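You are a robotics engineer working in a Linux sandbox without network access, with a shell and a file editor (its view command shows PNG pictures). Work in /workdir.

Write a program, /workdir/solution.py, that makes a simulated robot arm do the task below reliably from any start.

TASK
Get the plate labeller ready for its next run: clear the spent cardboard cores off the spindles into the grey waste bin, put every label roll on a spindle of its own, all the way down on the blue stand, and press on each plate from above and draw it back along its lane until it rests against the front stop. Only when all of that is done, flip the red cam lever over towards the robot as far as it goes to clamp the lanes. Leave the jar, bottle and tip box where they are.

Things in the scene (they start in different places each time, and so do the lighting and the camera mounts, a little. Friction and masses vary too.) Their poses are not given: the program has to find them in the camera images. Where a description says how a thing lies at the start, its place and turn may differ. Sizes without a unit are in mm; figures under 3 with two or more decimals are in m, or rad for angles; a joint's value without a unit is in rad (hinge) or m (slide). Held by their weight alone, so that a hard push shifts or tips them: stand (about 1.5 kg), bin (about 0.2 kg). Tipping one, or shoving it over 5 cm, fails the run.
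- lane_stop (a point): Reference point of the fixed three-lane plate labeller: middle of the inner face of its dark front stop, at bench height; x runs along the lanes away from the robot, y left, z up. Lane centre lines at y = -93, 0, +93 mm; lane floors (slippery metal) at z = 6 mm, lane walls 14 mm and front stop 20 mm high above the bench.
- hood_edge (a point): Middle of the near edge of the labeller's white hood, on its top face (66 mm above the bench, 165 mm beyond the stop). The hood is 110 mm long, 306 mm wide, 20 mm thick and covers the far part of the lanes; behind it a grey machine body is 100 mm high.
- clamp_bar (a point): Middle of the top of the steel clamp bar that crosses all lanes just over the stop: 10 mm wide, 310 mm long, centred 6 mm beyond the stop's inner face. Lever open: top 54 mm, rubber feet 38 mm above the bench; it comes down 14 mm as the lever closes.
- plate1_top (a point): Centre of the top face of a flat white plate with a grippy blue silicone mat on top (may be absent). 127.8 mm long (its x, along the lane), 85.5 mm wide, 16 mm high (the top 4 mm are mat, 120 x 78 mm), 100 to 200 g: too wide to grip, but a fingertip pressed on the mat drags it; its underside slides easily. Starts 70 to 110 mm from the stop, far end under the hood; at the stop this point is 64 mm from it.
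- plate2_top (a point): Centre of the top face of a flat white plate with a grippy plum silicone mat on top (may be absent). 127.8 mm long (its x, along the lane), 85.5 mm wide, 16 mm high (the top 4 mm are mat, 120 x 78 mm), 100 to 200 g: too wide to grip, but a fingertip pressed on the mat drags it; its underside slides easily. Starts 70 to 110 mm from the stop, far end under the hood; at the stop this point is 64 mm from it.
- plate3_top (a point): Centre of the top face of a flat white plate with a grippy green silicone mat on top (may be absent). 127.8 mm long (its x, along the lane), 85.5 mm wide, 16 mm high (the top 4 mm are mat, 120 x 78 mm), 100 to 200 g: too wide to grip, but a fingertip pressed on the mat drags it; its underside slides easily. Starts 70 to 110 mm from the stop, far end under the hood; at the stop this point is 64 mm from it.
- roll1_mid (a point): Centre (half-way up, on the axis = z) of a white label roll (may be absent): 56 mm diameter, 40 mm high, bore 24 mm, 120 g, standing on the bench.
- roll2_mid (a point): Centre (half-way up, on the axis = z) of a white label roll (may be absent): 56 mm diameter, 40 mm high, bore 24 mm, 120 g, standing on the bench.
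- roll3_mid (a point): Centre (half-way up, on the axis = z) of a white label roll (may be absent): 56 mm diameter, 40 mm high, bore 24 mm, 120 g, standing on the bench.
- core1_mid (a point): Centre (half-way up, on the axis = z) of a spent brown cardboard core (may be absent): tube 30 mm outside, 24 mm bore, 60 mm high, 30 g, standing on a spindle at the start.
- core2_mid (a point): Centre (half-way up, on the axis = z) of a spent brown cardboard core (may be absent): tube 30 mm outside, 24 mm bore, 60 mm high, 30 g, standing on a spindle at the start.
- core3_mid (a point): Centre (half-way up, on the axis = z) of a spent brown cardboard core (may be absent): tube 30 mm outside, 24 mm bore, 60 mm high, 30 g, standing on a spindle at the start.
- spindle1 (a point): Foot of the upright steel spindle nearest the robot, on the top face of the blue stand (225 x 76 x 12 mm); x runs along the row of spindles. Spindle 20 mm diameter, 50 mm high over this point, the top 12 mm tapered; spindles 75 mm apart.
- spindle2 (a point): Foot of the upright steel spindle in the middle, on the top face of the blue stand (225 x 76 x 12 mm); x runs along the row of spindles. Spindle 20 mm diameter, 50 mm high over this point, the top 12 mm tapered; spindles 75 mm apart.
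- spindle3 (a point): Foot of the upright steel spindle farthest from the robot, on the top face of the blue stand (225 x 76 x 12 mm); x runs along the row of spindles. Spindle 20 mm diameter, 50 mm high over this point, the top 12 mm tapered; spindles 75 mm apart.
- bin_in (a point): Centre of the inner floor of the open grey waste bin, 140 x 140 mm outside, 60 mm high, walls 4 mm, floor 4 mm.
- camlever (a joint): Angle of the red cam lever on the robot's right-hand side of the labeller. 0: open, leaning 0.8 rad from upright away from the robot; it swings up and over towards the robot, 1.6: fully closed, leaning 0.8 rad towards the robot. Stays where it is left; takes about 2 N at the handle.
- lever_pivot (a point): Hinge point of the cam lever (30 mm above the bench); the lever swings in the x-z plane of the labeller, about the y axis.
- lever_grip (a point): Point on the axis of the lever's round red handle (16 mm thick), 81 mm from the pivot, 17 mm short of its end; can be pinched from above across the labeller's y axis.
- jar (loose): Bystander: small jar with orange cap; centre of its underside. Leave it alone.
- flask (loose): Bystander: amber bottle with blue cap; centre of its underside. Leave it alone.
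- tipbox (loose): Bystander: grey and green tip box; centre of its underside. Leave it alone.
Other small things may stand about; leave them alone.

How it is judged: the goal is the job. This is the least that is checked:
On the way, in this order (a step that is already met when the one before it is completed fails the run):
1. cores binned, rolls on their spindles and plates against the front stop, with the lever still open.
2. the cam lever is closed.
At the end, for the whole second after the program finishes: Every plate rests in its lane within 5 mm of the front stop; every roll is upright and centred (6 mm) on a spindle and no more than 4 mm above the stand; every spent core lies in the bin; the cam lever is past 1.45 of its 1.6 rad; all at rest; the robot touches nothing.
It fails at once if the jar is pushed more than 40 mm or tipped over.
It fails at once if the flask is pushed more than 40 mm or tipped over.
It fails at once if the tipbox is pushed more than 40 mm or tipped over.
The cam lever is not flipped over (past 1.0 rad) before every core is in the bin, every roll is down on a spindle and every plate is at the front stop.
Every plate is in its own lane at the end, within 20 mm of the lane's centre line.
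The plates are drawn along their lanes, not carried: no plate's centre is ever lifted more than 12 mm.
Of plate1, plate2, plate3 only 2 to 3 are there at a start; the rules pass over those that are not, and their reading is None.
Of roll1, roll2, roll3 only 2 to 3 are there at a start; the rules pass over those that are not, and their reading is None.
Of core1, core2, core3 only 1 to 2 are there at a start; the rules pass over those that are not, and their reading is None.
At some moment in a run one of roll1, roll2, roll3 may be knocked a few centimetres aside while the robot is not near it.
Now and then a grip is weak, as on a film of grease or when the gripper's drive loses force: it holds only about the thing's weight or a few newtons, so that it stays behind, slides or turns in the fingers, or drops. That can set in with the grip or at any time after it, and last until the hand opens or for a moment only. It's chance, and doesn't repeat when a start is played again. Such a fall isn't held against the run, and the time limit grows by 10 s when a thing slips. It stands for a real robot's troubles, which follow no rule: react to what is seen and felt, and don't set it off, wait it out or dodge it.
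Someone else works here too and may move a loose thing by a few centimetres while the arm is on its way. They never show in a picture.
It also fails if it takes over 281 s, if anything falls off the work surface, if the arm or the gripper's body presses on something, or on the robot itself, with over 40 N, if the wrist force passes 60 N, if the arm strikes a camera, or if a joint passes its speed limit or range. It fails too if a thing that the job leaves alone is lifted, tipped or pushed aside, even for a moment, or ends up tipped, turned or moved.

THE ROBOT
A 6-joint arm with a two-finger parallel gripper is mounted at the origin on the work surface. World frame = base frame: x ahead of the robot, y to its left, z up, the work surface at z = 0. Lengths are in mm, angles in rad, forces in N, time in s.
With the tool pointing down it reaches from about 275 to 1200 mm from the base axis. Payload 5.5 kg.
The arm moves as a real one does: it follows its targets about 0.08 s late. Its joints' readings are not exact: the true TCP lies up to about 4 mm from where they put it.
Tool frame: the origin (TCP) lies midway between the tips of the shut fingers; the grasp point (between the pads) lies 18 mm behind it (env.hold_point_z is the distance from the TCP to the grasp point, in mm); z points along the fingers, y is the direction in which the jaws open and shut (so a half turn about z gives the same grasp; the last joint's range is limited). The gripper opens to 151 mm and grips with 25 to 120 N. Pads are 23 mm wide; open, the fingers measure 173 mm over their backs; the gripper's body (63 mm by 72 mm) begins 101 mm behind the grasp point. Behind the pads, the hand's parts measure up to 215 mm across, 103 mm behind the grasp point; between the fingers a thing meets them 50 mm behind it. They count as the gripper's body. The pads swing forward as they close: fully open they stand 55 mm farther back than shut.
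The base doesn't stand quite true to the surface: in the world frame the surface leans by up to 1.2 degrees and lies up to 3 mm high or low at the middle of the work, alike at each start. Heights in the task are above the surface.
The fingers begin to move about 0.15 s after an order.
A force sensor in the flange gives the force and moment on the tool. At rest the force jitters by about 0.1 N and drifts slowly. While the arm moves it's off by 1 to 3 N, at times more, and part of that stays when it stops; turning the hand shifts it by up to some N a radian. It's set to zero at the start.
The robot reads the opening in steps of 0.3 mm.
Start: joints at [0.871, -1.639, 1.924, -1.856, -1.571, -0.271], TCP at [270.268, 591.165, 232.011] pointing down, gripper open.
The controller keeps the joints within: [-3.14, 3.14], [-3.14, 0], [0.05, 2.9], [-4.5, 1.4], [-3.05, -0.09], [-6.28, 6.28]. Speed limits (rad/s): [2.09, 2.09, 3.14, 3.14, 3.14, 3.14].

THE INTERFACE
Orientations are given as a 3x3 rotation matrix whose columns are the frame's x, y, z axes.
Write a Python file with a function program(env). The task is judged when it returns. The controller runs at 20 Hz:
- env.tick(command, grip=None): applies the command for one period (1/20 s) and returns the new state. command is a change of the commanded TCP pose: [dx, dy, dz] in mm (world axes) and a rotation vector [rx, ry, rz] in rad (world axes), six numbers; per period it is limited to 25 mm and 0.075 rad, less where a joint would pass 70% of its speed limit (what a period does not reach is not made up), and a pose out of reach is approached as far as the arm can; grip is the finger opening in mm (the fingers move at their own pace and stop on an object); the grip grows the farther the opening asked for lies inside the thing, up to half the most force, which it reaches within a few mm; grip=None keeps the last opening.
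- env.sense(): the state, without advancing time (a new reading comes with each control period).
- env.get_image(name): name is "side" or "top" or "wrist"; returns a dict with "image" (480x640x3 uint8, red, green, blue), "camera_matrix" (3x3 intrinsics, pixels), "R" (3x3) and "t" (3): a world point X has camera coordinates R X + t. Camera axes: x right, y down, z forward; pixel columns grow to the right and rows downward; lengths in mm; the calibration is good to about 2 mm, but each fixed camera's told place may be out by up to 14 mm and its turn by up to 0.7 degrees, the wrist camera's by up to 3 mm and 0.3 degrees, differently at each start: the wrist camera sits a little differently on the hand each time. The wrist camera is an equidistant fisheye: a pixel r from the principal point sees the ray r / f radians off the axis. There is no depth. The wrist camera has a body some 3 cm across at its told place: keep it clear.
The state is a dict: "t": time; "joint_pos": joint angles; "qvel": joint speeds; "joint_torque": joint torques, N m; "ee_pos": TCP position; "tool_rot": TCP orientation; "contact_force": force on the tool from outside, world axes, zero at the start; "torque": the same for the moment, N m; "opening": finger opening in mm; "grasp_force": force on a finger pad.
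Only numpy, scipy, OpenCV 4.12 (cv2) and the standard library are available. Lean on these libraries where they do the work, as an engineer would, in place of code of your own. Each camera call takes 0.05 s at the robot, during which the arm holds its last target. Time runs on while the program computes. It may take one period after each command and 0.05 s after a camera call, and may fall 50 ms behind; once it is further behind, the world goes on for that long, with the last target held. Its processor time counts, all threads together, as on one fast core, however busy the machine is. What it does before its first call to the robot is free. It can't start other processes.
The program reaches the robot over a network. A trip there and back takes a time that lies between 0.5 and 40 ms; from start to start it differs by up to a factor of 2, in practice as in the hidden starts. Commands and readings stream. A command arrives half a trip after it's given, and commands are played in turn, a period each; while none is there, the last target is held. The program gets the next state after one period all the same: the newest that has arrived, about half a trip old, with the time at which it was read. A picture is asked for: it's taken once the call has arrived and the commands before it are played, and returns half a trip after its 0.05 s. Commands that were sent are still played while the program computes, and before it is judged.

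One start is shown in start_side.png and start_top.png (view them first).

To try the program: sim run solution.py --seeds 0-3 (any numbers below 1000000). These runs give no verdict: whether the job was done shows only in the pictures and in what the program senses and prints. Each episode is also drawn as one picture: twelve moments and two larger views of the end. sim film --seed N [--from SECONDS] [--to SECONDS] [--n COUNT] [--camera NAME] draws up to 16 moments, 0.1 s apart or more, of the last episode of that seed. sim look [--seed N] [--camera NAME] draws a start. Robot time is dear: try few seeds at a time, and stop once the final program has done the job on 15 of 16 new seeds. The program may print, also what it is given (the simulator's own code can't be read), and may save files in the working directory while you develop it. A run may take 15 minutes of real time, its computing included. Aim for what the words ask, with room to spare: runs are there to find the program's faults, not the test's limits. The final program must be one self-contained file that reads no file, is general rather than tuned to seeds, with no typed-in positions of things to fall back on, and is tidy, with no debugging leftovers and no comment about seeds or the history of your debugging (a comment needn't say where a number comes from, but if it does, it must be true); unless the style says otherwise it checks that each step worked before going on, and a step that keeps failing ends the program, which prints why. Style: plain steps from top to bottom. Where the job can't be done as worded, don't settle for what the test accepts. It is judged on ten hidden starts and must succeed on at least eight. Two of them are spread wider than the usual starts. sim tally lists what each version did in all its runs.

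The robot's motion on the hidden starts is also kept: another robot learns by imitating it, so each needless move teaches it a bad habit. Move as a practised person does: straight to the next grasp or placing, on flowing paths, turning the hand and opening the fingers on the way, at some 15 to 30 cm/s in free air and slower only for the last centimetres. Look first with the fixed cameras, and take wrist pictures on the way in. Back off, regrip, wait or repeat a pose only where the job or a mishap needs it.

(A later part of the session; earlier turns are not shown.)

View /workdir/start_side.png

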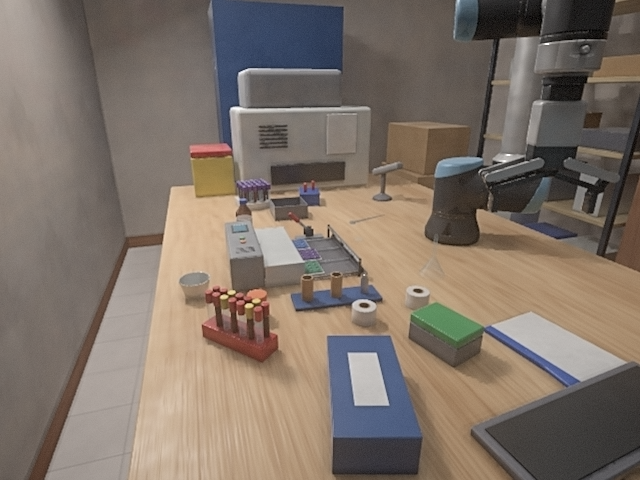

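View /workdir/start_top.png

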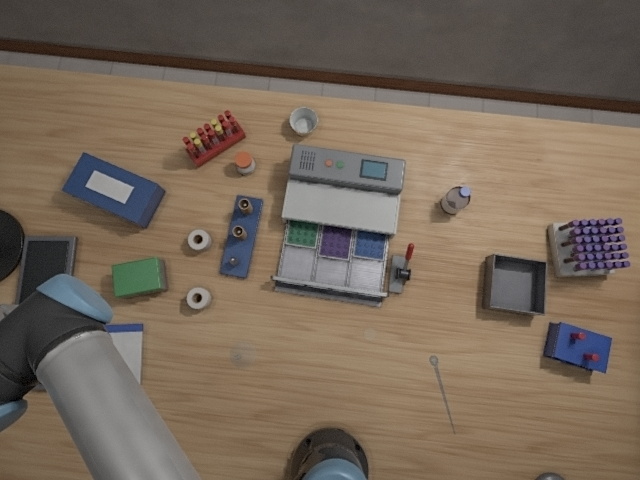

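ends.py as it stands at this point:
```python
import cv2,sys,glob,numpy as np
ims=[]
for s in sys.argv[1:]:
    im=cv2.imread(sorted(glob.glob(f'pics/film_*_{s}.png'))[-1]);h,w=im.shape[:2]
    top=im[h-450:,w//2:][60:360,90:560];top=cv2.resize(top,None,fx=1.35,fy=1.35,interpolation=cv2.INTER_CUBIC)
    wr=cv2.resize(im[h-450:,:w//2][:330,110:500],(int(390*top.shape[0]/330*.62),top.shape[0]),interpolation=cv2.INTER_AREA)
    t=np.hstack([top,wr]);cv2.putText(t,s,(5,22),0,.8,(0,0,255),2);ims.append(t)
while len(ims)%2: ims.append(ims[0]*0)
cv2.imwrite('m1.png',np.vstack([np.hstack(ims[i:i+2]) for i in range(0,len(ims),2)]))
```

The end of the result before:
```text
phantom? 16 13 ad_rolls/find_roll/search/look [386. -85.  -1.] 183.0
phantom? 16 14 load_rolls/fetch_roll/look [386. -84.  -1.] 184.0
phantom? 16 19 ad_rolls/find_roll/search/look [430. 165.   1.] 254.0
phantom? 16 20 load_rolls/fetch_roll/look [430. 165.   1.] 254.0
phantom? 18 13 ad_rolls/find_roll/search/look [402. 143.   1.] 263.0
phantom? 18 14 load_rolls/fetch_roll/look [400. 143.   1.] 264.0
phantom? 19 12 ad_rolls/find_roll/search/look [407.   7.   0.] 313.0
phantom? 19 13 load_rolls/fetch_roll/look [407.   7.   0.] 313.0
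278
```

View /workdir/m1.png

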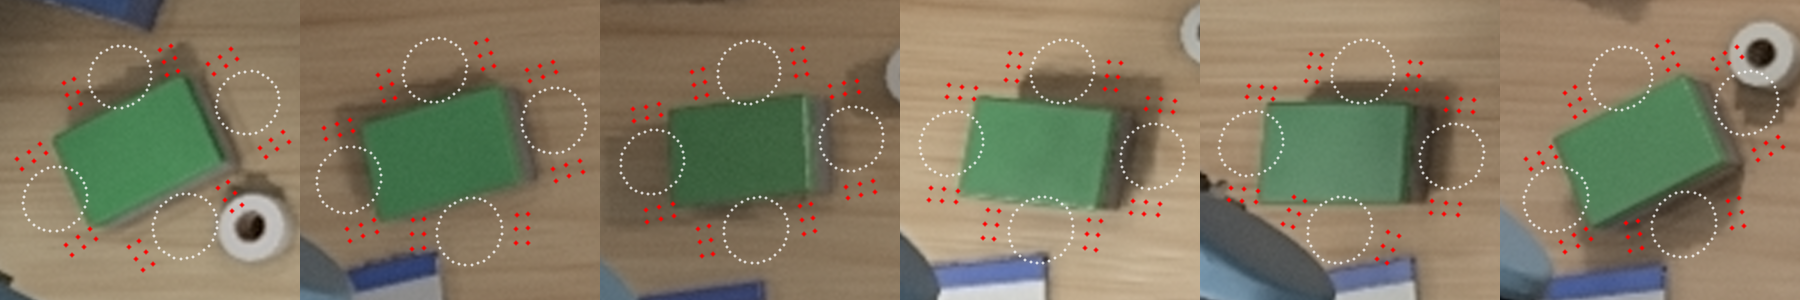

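```bash
cd /workdir && md5sum solution.py; sim run solution.py --seeds 508 && sim run solution.py --seeds 600-604 && python3 ends.py 508 600 601 602 603 604
```

View /workdir/m1.png

```text
b0f9c745359e129cc3c57535fe4a3680  solution.py
seed 508: ran (46.03 s, 0.53 s of it while the program computed)
  peaks (forces smoothed over 0.04 s; joint_speed as a share of its limit): {'wrist_N': 23.27, 'joint_speed': 0.48}; upsets: ['roll1 was moved 34 mm at 7.1 s']
  printed:
    Mishap at 25.9 s
    Done: cores binned, rolls loaded, plates at the stop, lever closed
seed 508 drawn, picture: /workdir/pics/film_84_508.png
1 run
seed 600: ran (39.93 s, 1.34 s of it while the program computed)
  peaks (forces smoothed over 0.04 s; joint_speed as a share of its limit): {'wrist_N': 21.53, 'joint_speed': 0.4}; upsets: ['roll2 knocked at 21.3 s']
  printed:
    Done: cores binned, rolls loaded, plates at the stop, lever closed
seed 601: ran (39.13 s, 1.62 s of it while the program computed)
  peaks (forces smoothed over 0.04 s; joint_speed as a share of its limit): {'wrist_N': 22.55, 'joint_speed': 0.31}
  printed:
    Done: cores binned, rolls loaded, plates at the stop, lever closed
seed 602: ran (48.2 s, 1.71 s of it while the program computed)
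  peaks (forces smoothed over 0.04 s; joint_speed as a share of its limit): {'wrist_N': 24.9, 'joint_speed': 0.38}
  printed:
    Done: cores binned, rolls loaded, plates at the stop, lever closed
seed 603: ran (39.5 s, 1.45 s of it while the program computed)
  peaks (forces smoothed over 0.04 s; joint_speed as a share of its limit): {'wrist_N': 24.84, 'joint_speed': 0.27}
  printed:
    Done: cores binned, rolls loaded, plates at the stop, lever closed
seed 604: ran (51.55 s, 0.58 s of it while the program computed)
  peaks (forces smoothed over 0.04 s; joint_speed as a share of its limit): {'wrist_N': 24.48, 'joint_speed': 0.32}; upsets: ['roll1 was moved 19 mm at 28.8 s', 'roll1 knocked at 43.7 s']
  printed:
    Done: cores binned, rolls loaded, plates at the stop, lever closed
seed 600 drawn, picture: /workdir/pics/film_89_600.png
seed 601 drawn, picture: /workdir/pics/film_89_601.png
seed 602 drawn, picture: /workdir/pics/film_89_602.png
seed 603 drawn, picture: /workdir/pics/film_89_603.png
seed 604 drawn, picture: /workdir/pics/film_89_604.png
5 run
```

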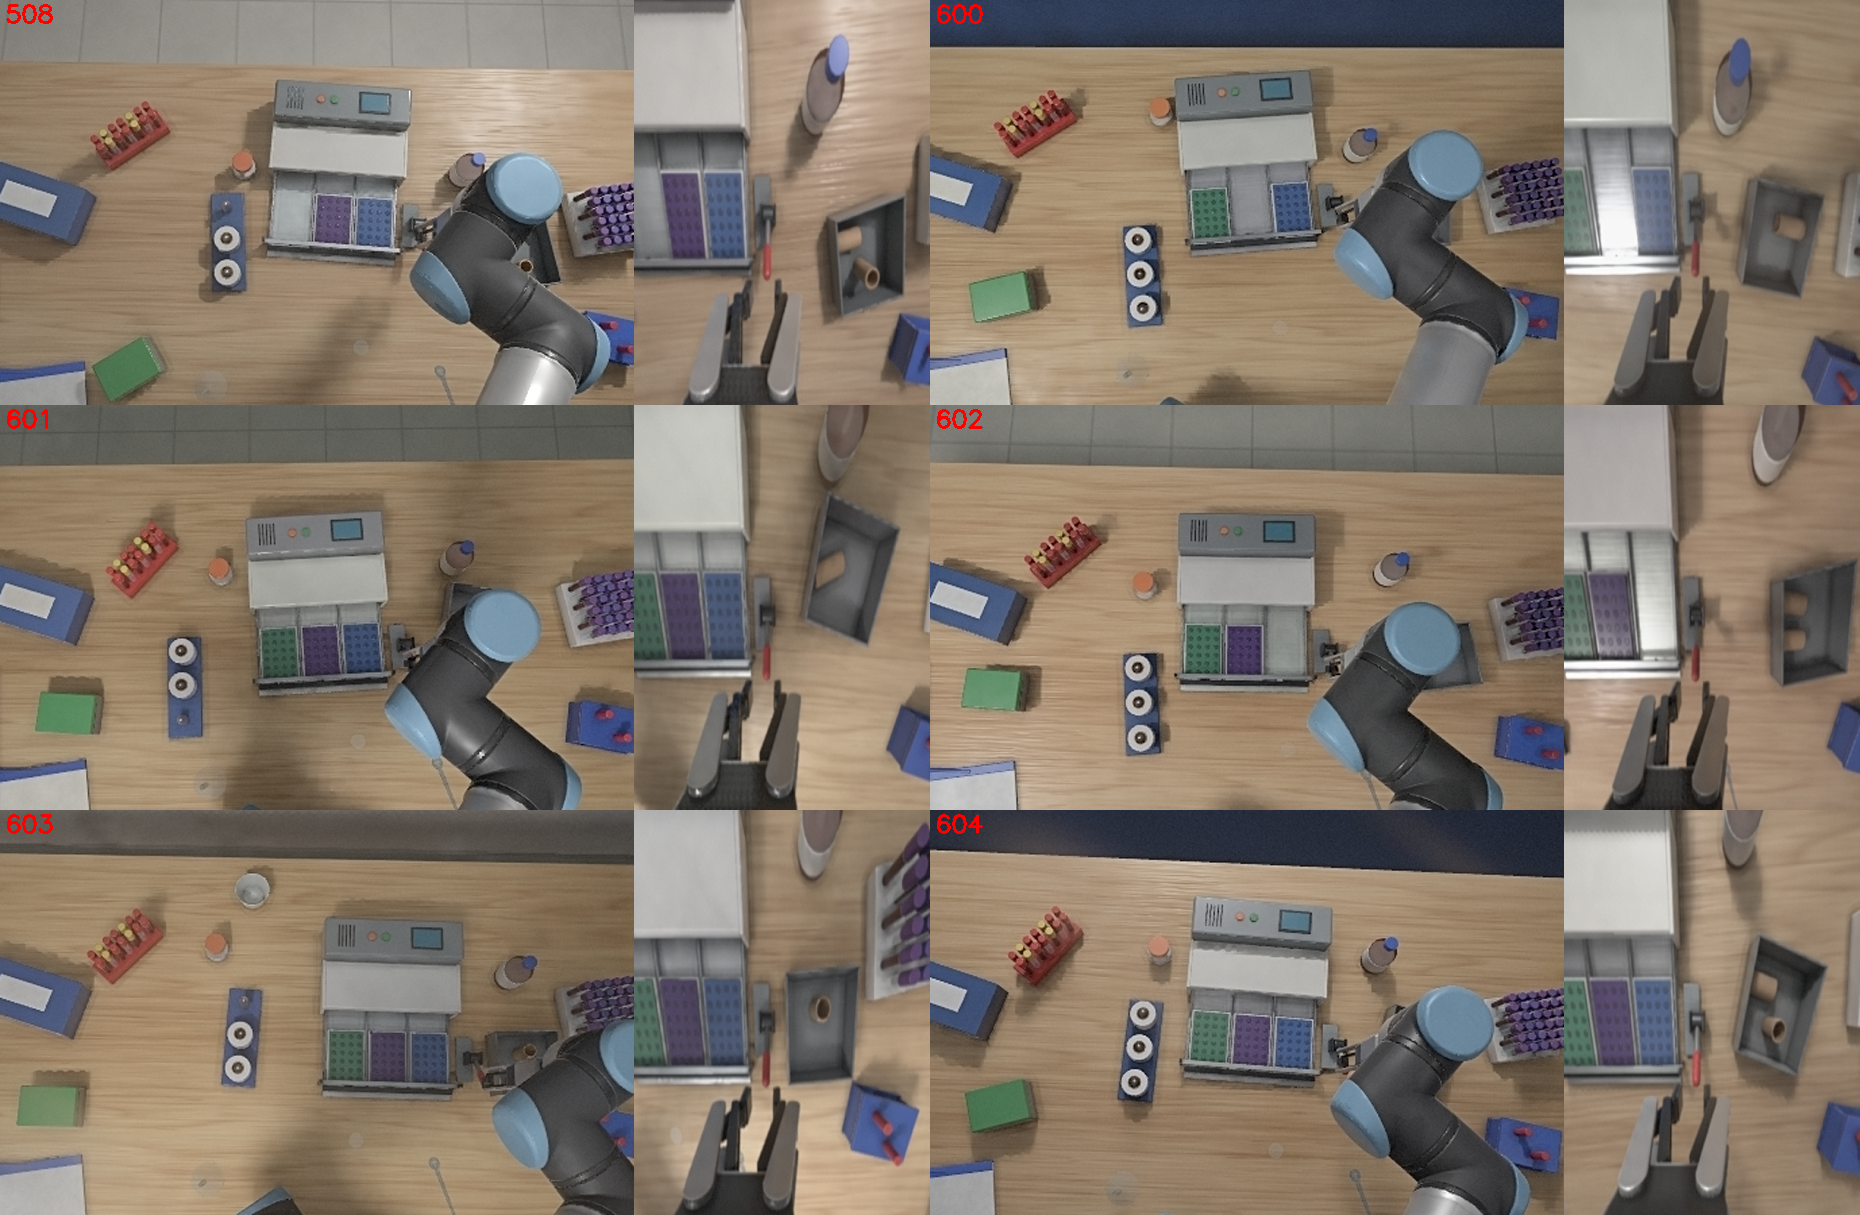

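```bash
cd /workdir && sim run solution.py --seeds 605-610 && python3 ends.py 605 606 607 608 609 610
```

View /workdir/m1.png

```text
seed 605: ran (36.82 s, 0.72 s of it while the program computed)
  peaks (forces smoothed over 0.04 s; joint_speed as a share of its limit): {'wrist_N': 22.43, 'joint_speed': 0.3}
  printed:
    Done: cores binned, rolls loaded, plates at the stop, lever closed
seed 606: ran (51.08 s, 2.01 s of it while the program computed)
  peaks (forces smoothed over 0.04 s; joint_speed as a share of its limit): {'wrist_N': 20.9, 'joint_speed': 0.45}; upsets: ['roll1 was moved 31 mm at 2.3 s']
  printed:
    Done: cores binned, rolls loaded, plates at the stop, lever closed
seed 607: ran (44.13 s, 0.66 s of it while the program computed)
  peaks (forces smoothed over 0.04 s; joint_speed as a share of its limit): {'wrist_N': 23.08, 'joint_speed': 0.36}; upsets: ['roll1 was moved 21 mm at 1.4 s']
  printed:
    Done: cores binned, rolls loaded, plates at the stop, lever closed
seed 608: ran (47.05 s, 0.59 s of it while the program computed)
  peaks (forces smoothed over 0.04 s; joint_speed as a share of its limit): {'wrist_N': 26.96, 'joint_speed': 0.32}; upsets: ['roll1 was moved 16 mm at 1.4 s']
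  printed:
    Mishap at 23.6 s
    Done: cores binned, rolls loaded, plates at the stop, lever closed
seed 609: ran (39.23 s, 0.68 s of it while the program computed)
  peaks (forces smoothed over 0.04 s; joint_speed as a share of its limit): {'wrist_N': 25.42, 'joint_speed': 0.31}; upsets: ['roll1 was moved 28 mm at 1.6 s', 'roll1 knocked at 28.8 s']
  printed:
    Done: cores binned, rolls loaded, plates at the stop, lever closed
seed 610: ran (37.11 s, 0.42 s of it while the program computed)
  peaks (forces smoothed over 0.04 s; joint_speed as a share of its limit): {'wrist_N': 22.72, 'joint_speed': 0.45}
  printed:
    Done: cores binned, rolls loaded, plates at the stop, lever closed
seed 605 drawn, picture: /workdir/pics/film_95_605.png
seed 606 drawn, picture: /workdir/pics/film_95_606.png
seed 607 drawn, picture: /workdir/pics/film_95_607.png
seed 608 drawn, picture: /workdir/pics/film_95_608.png
seed 609 drawn, picture: /workdir/pics/film_95_609.png
seed 610 drawn, picture: /workdir/pics/film_95_610.png
6 run
```

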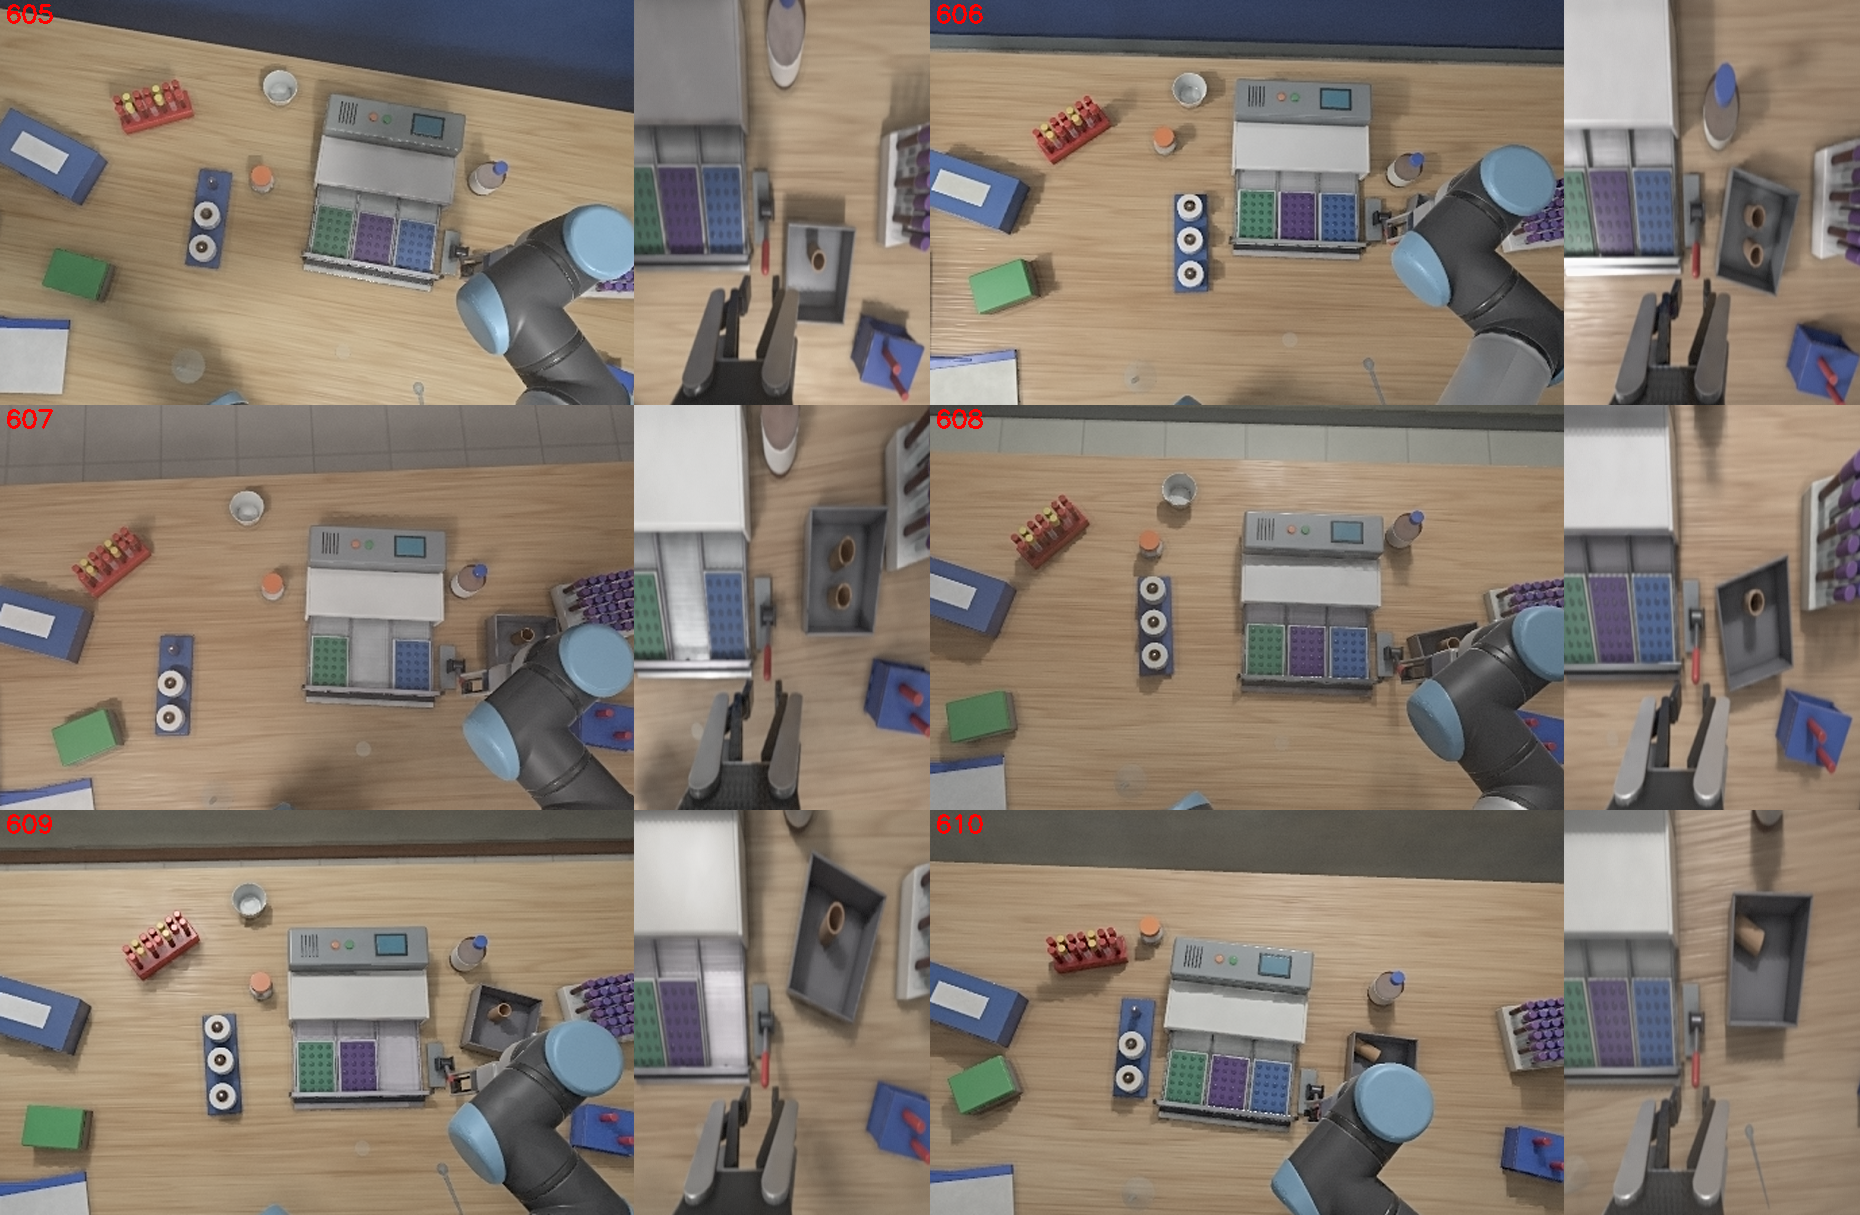

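```bash
cd /workdir && sim run solution.py --seeds 611-615 && python3 ends.py 611 612 613 614 615; cp $(sim film --seed 608 --from 22.4 --to 27 --n 12 --camera wrist | grep -o '/workdir/[^ ]*png') m2.png; sim tally | tail -22; md5sum solution.py
```

View /workdir/m1.png

View /workdir/m2.png

```text
seed 611: ran (41.5 s, 0.47 s of it while the program computed)
  peaks (forces smoothed over 0.04 s; joint_speed as a share of its limit): {'wrist_N': 24.82, 'joint_speed': 0.34}; upsets: ['roll3 knocked at 35.6 s']
  printed:
    Done: cores binned, rolls loaded, plates at the stop, lever closed
seed 612: ran (52.05 s, 0.55 s of it while the program computed)
  peaks (forces smoothed over 0.04 s; joint_speed as a share of its limit): {'wrist_N': 23.33, 'joint_speed': 0.29}; upsets: ['roll3 knocked at 9.3 s']
  printed:
    Mishap at 11.7 s
    Mishap at 26.8 s
    Mishap at 29.9 s
    Done: cores binned, rolls loaded, plates at the stop, lever closed
seed 613: ran (39.83 s, 0.68 s of it while the program computed)
  peaks (forces smoothed over 0.04 s; joint_speed as a share of its limit): {'wrist_N': 21.0, 'joint_speed': 0.39}
  printed:
    Done: cores binned, rolls loaded, plates at the stop, lever closed
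seed 614: ran (42.16 s, 0.48 s of it while the program computed)
  peaks (forces smoothed over 0.04 s; joint_speed as a share of its limit): {'wrist_N': 25.05, 'joint_speed': 0.35}
  printed:
    Done: cores binned, rolls loaded, plates at the stop, lever closed
seed 615: ran (41.18 s, 0.72 s of it while the program computed)
  peaks (forces smoothed over 0.04 s; joint_speed as a share of its limit): {'wrist_N': 23.36, 'joint_speed': 0.33}; upsets: ['roll1 was moved 25 mm at 1.6 s']
  printed:
    Done: cores binned, rolls loaded, plates at the stop, lever closed
seed 611 drawn, picture: /workdir/pics/film_100_611.png
seed 612 drawn, picture: /workdir/pics/film_100_612.png
seed 613 drawn, picture: /workdir/pics/film_100_613.png
seed 614 drawn, picture: /workdir/pics/film_100_614.png
seed 615 drawn, picture: /workdir/pics/film_100_615.png
5 run
versions 1-18: 30 runs
version 19, dev.py: 2 runs, on seeds 8-9; peak wrist force 26 N, highest fall 98 mm, largest shift of a thing to be left alone 0 mm
version 20, dev.py: 4 runs, on seeds 10-13; peak wrist force 26 N, highest fall 16 mm, largest shift of a thing to be left alone 0 mm
version 21, dev.py: 4 runs, on seeds 14-17; peak wrist force 26 N, highest fall 22 mm, largest shift of a thing to be left alone 0 mm
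version 22, dev.py: 6 runs, on seeds 18-23; peak wrist force 36 N, highest fall 20 mm, largest shift of a thing to be left alone 0 mm
version 23, solution.py: 11 runs, on seeds 100-110; peak wrist force 27 N, highest fall 21 mm, largest shift of a thing to be left alone 0 mm
version 24, dev.py: 1 runs, on seeds 110; peak wrist force 3 N, highest fall 0 mm, largest shift of a thing to be left alone 0 mm
version 25, solution.py: 6 runs, on seeds 8,110,300-303; peak wrist force 24 N, highest fall 20 mm, largest shift of a thing to be left alone 0 mm
version 26, dev.py: 1 runs, on seeds 301; peak wrist force 9 N, highest fall 20 mm, largest shift of a thing to be left alone 0 mm
version 27, solution.py: 6 runs, on seeds 301,400-404; peak wrist force 27 N, highest fall 21 mm, largest shift of a thing to be left alone 0 mm
version 28, solution.py: 11 runs, on seeds 500-510; peak wrist force 27 N, highest fall 21 mm, largest shift of a thing to be left alone 14 mm
version 29, dev.py: 1 runs, on seeds 508; peak wrist force 10 N, highest fall 14 mm, largest shift of a thing to be left alone 0 mm
version 30, solution.py as it stands: 17 runs, on seeds 508,600-615; peak wrist force 27 N, highest fall 22 mm, largest shift of a thing to be left alone 0 mm
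b0f9c745359e129cc3c57535fe4a3680  solution.py
```

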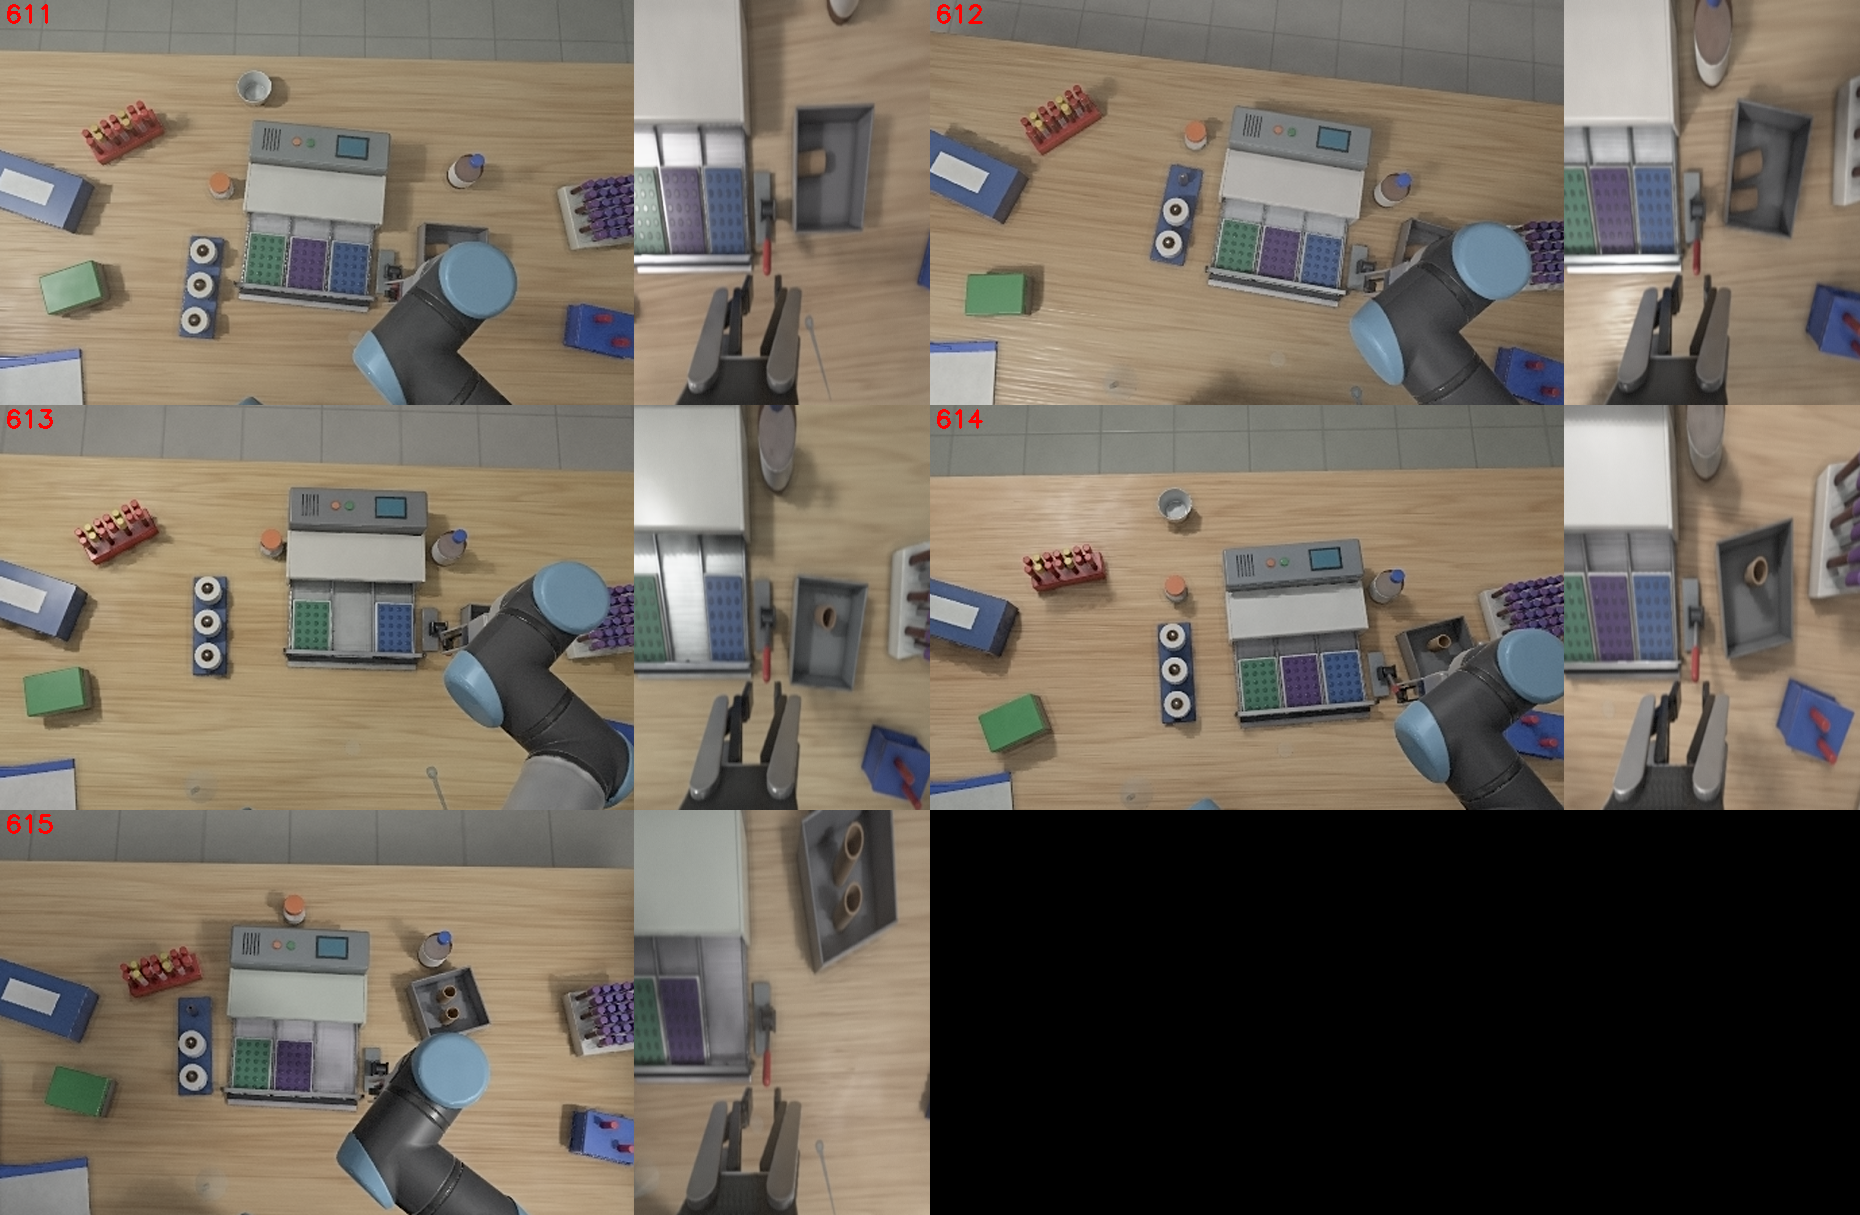

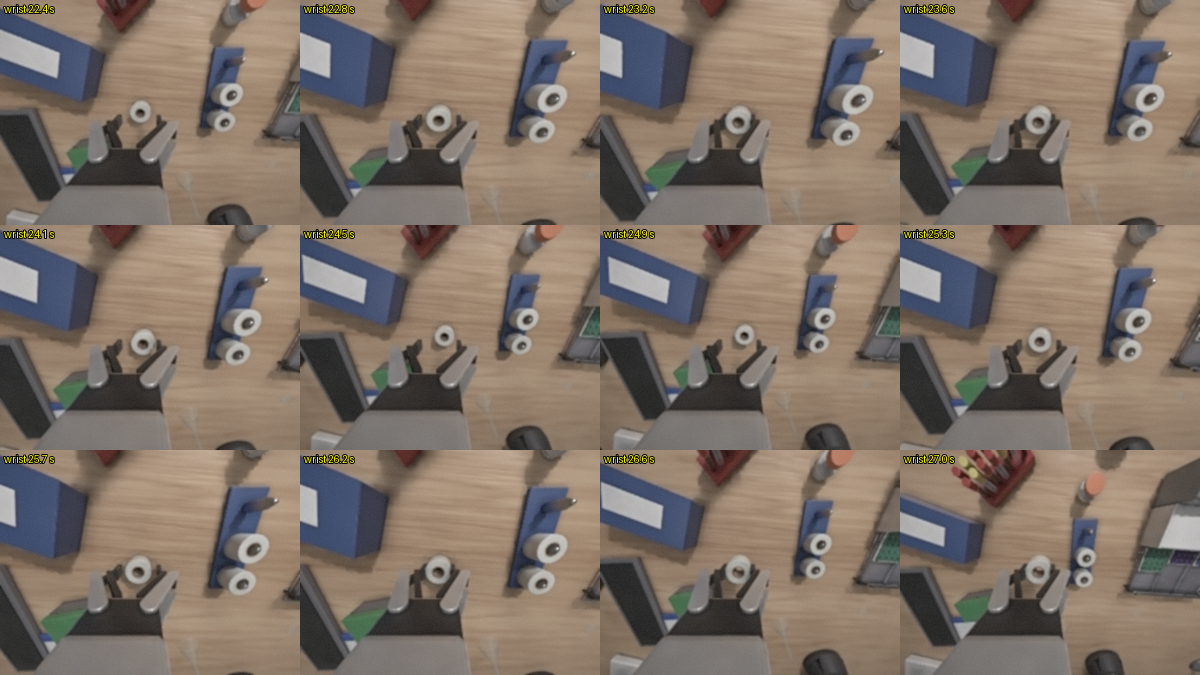

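```bash
cd /workdir && for s in 500 501 502 503 504 505 506 507 509 510; do cp $(sim film --seed $s --n 2 --camera top | grep -o '/workdir/[^ ]*png') d_$s.png; done; python3 - <<'E'
import cv2,numpy as np
ims=[]
for s in (500,501,502,503,504,505,506,507,509,510):
    im=cv2.imread(f'd_{s}.png');h,w=im.shape[:2];a,b=im[:,:w//2],im[:,w//2:]
    d=cv2.absdiff(cv2.GaussianBlur(a,(3,3),0),cv2.GaussianBlur(b,(3,3),0)).astype(float)*3
    o=cv2.resize((d+a*.25).clip(0,255).astype('u1'),(480,360));cv2.putText(o,str(s),(200,20),0,.7,(0,0,255),2);ims.append(o)
print(im.shape);ims+=[ims[0]*0]*2
cv2.imwrite('m1.png',np.vstack([np.hstack(ims[i:i+4]) for i in range(0,12,4)]))
E
rm d_5*.png
```

View /workdir/m1.png

```text
(450, 1200, 3)
```

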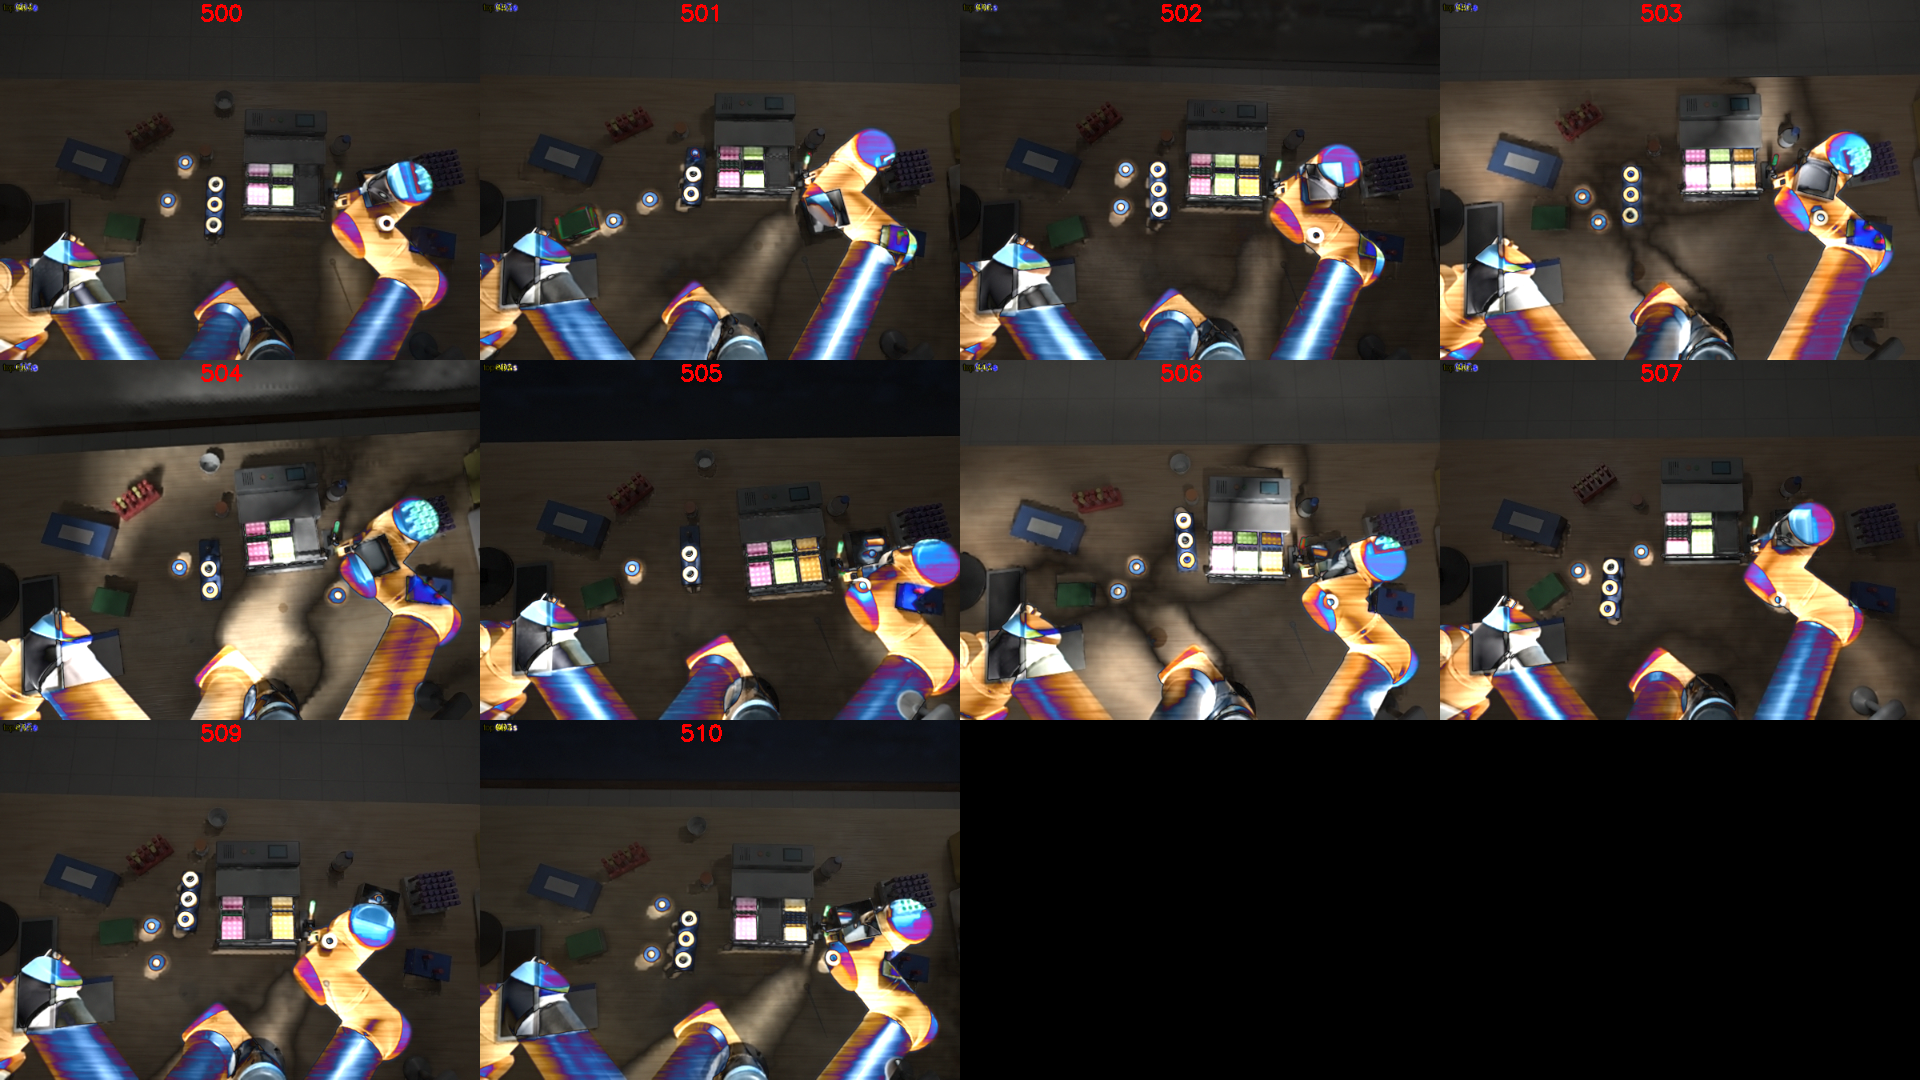

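```bash
cd /workdir && cp $(sim film --seed 501 --from 11.9 --to 13.0 --n 2 --camera top | grep -o '/workdir/[^ ]*png') a.png; cp $(sim film --seed 501 --from 13.0 --to 42 --n 2 --camera top | grep -o '/workdir/[^ ]*png') b.png; python3 - <<'E'
import cv2,numpy as np
a,b=cv2.imread('a.png'),cv2.imread('b.png');F=[a[:,:600],a[:,600:],b[:,600:]]
for f in F:
    c=f[230:330,70:200].astype(int);m=(c[...,1]-c[...,2]>25)&(c[...,1]-c[...,0]>20);print(np.argwhere(m).mean(0).round(2),m.sum())
cv2.imwrite('m1.png',np.vstack([np.hstack(F),np.hstack([cv2.resize(f[225:330,70:210],(600,450),interpolation=cv2.INTER_CUBIC) for f in F])]))
E
rm a.png b.png; cp $(sim film --seed 612 --from 25.8 --to 33 --n 16 --camera wrist | grep -o '/workdir/[^ ]*png') m2.png
```

View /workdir/m1.png

View /workdir/m2.png

```text
[48.44 51.33] 1164
[48.74 47.5 ] 1171
[48.76 47.41] 1164
```

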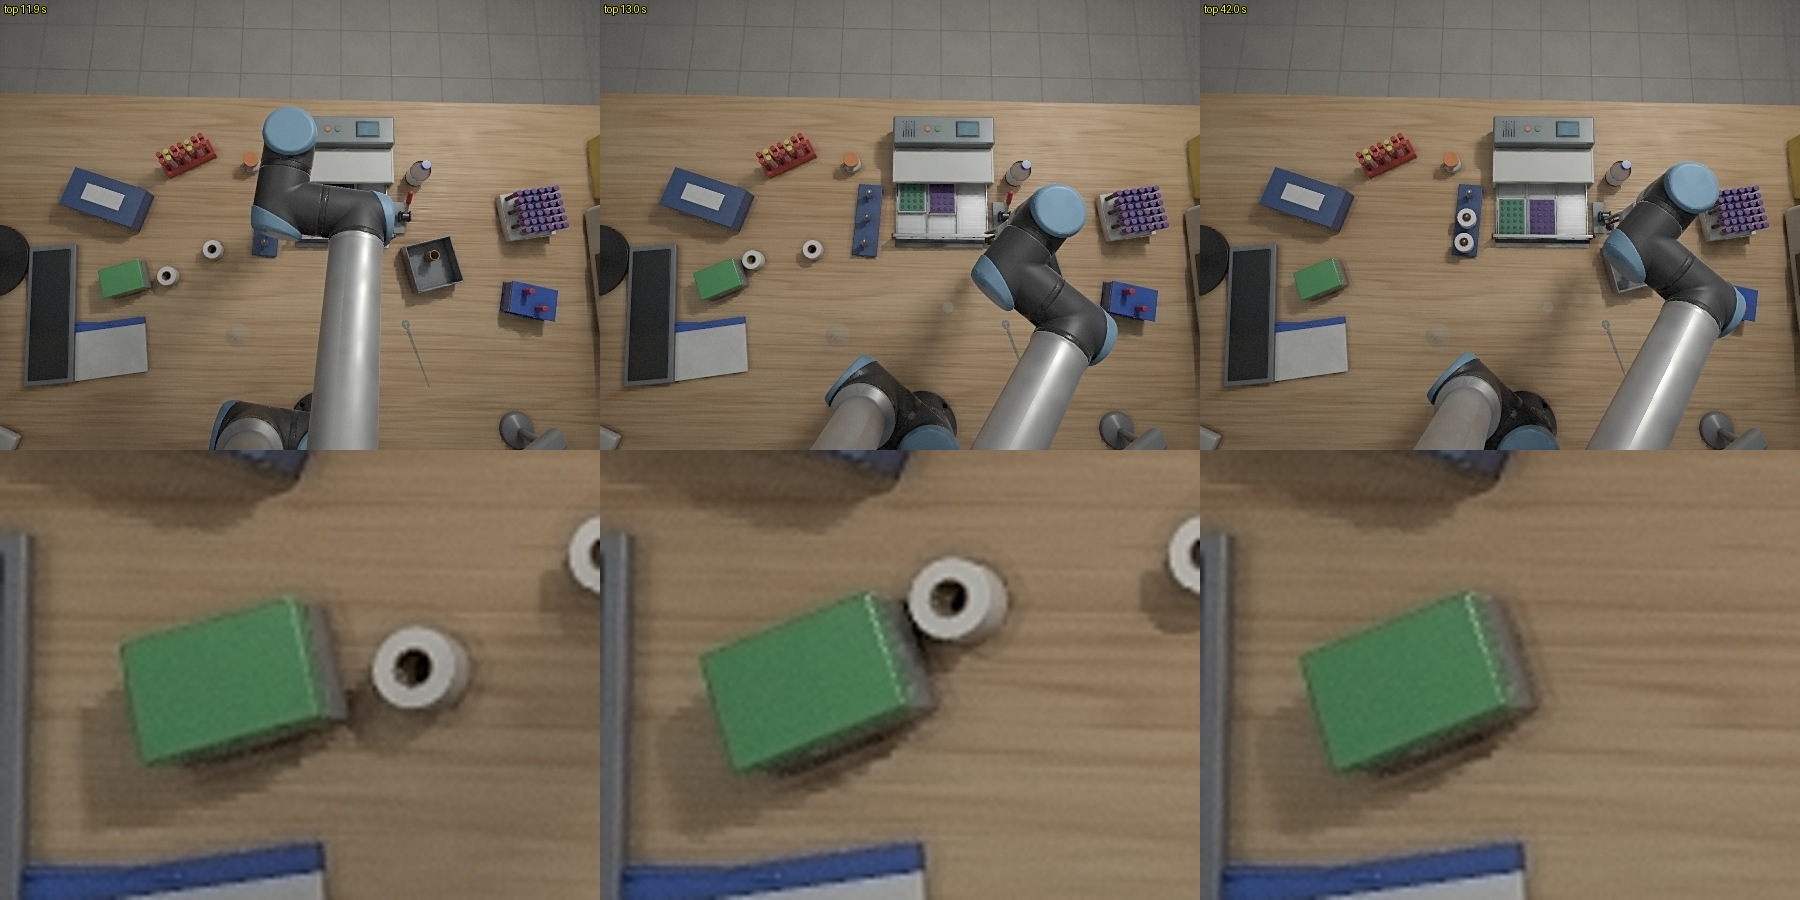

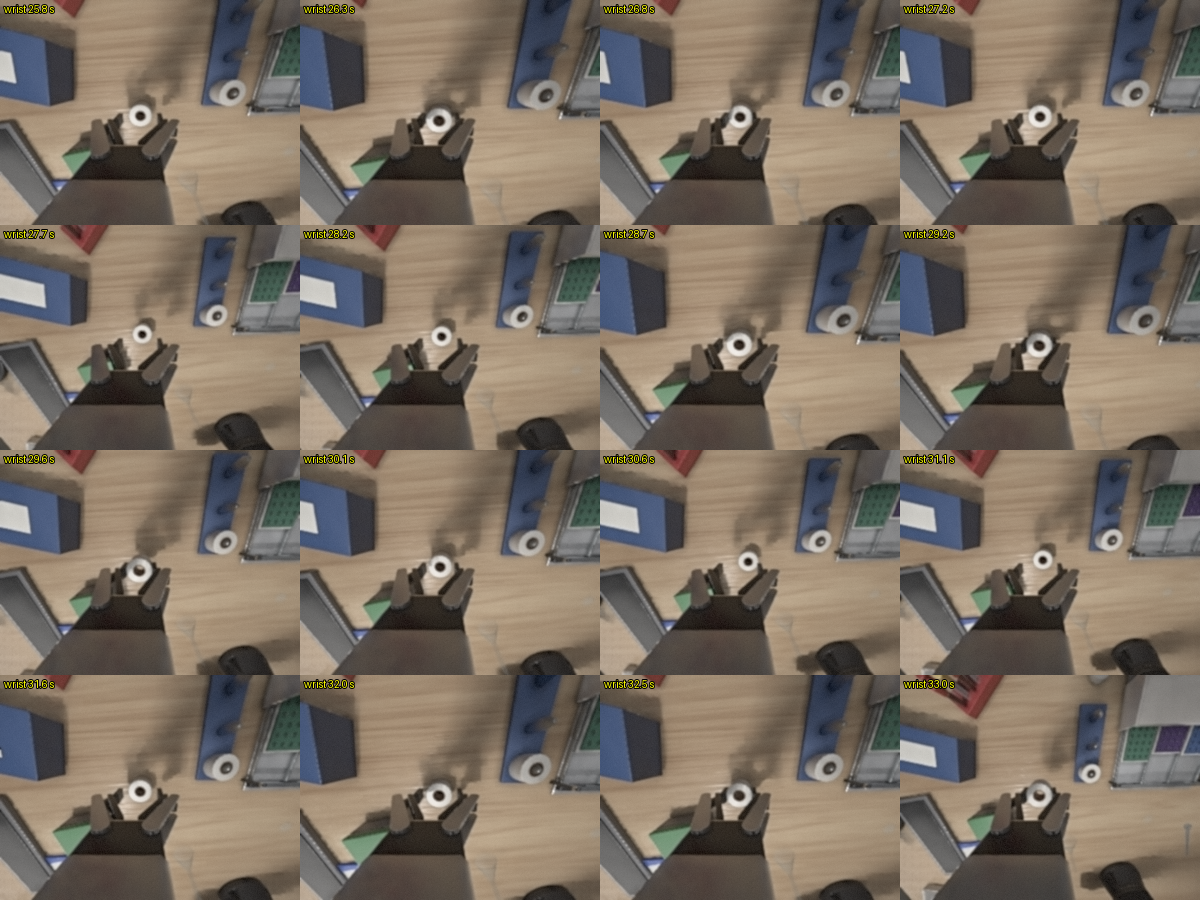

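```bash
cd /workdir && md5sum solution.py && wc -l solution.py && python3 -m py_compile solution.py && echo compiled && grep -n "print(\|open(\|seed" solution.py; sim tally | tail -40
```

```text
b0f9c745359e129cc3c57535fe4a3680  solution.py
1147 solution.py
compiled
807:    print(f"Mishap at {robot.state['t']:.1f} s")
1144:        print("Done: cores binned, rolls loaded, plates at the stop, lever closed")
1147:        print("Stopped:", why)
versions 1-18: 30 runs
version 19, dev.py: 2 runs, on seeds 8-9; peak wrist force 26 N, highest fall 98 mm, largest shift of a thing to be left alone 0 mm
version 20, dev.py: 4 runs, on seeds 10-13; peak wrist force 26 N, highest fall 16 mm, largest shift of a thing to be left alone 0 mm
version 21, dev.py: 4 runs, on seeds 14-17; peak wrist force 26 N, highest fall 22 mm, largest shift of a thing to be left alone 0 mm
version 22, dev.py: 6 runs, on seeds 18-23; peak wrist force 36 N, highest fall 20 mm, largest shift of a thing to be left alone 0 mm
version 23, solution.py: 11 runs, on seeds 100-110; peak wrist force 27 N, highest fall 21 mm, largest shift of a thing to be left alone 0 mm
version 24, dev.py: 1 runs, on seeds 110; peak wrist force 3 N, highest fall 0 mm, largest shift of a thing to be left alone 0 mm
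version 25, solution.py: 6 runs, on seeds 8,110,300-303; peak wrist force 24 N, highest fall 20 mm, largest shift of a thing to be left alone 0 mm
version 26, dev.py: 1 runs, on seeds 301; peak wrist force 9 N, highest fall 20 mm, largest shift of a thing to be left alone 0 mm
version 27, solution.py: 6 runs, on seeds 301,400-404; peak wrist force 27 N, highest fall 21 mm, largest shift of a thing to be left alone 0 mm
version 28, solution.py: 11 runs, on seeds 500-510; peak wrist force 27 N, highest fall 21 mm, largest shift of a thing to be left alone 14 mm
version 29, dev.py: 1 runs, on seeds 508; peak wrist force 10 N, highest fall 14 mm, largest shift of a thing to be left alone 0 mm
version 30, solution.py as it stands: 17 runs, on seeds 508,600-615; peak wrist force 27 N, highest fall 22 mm, largest shift of a thing to be left alone 0 mm
```

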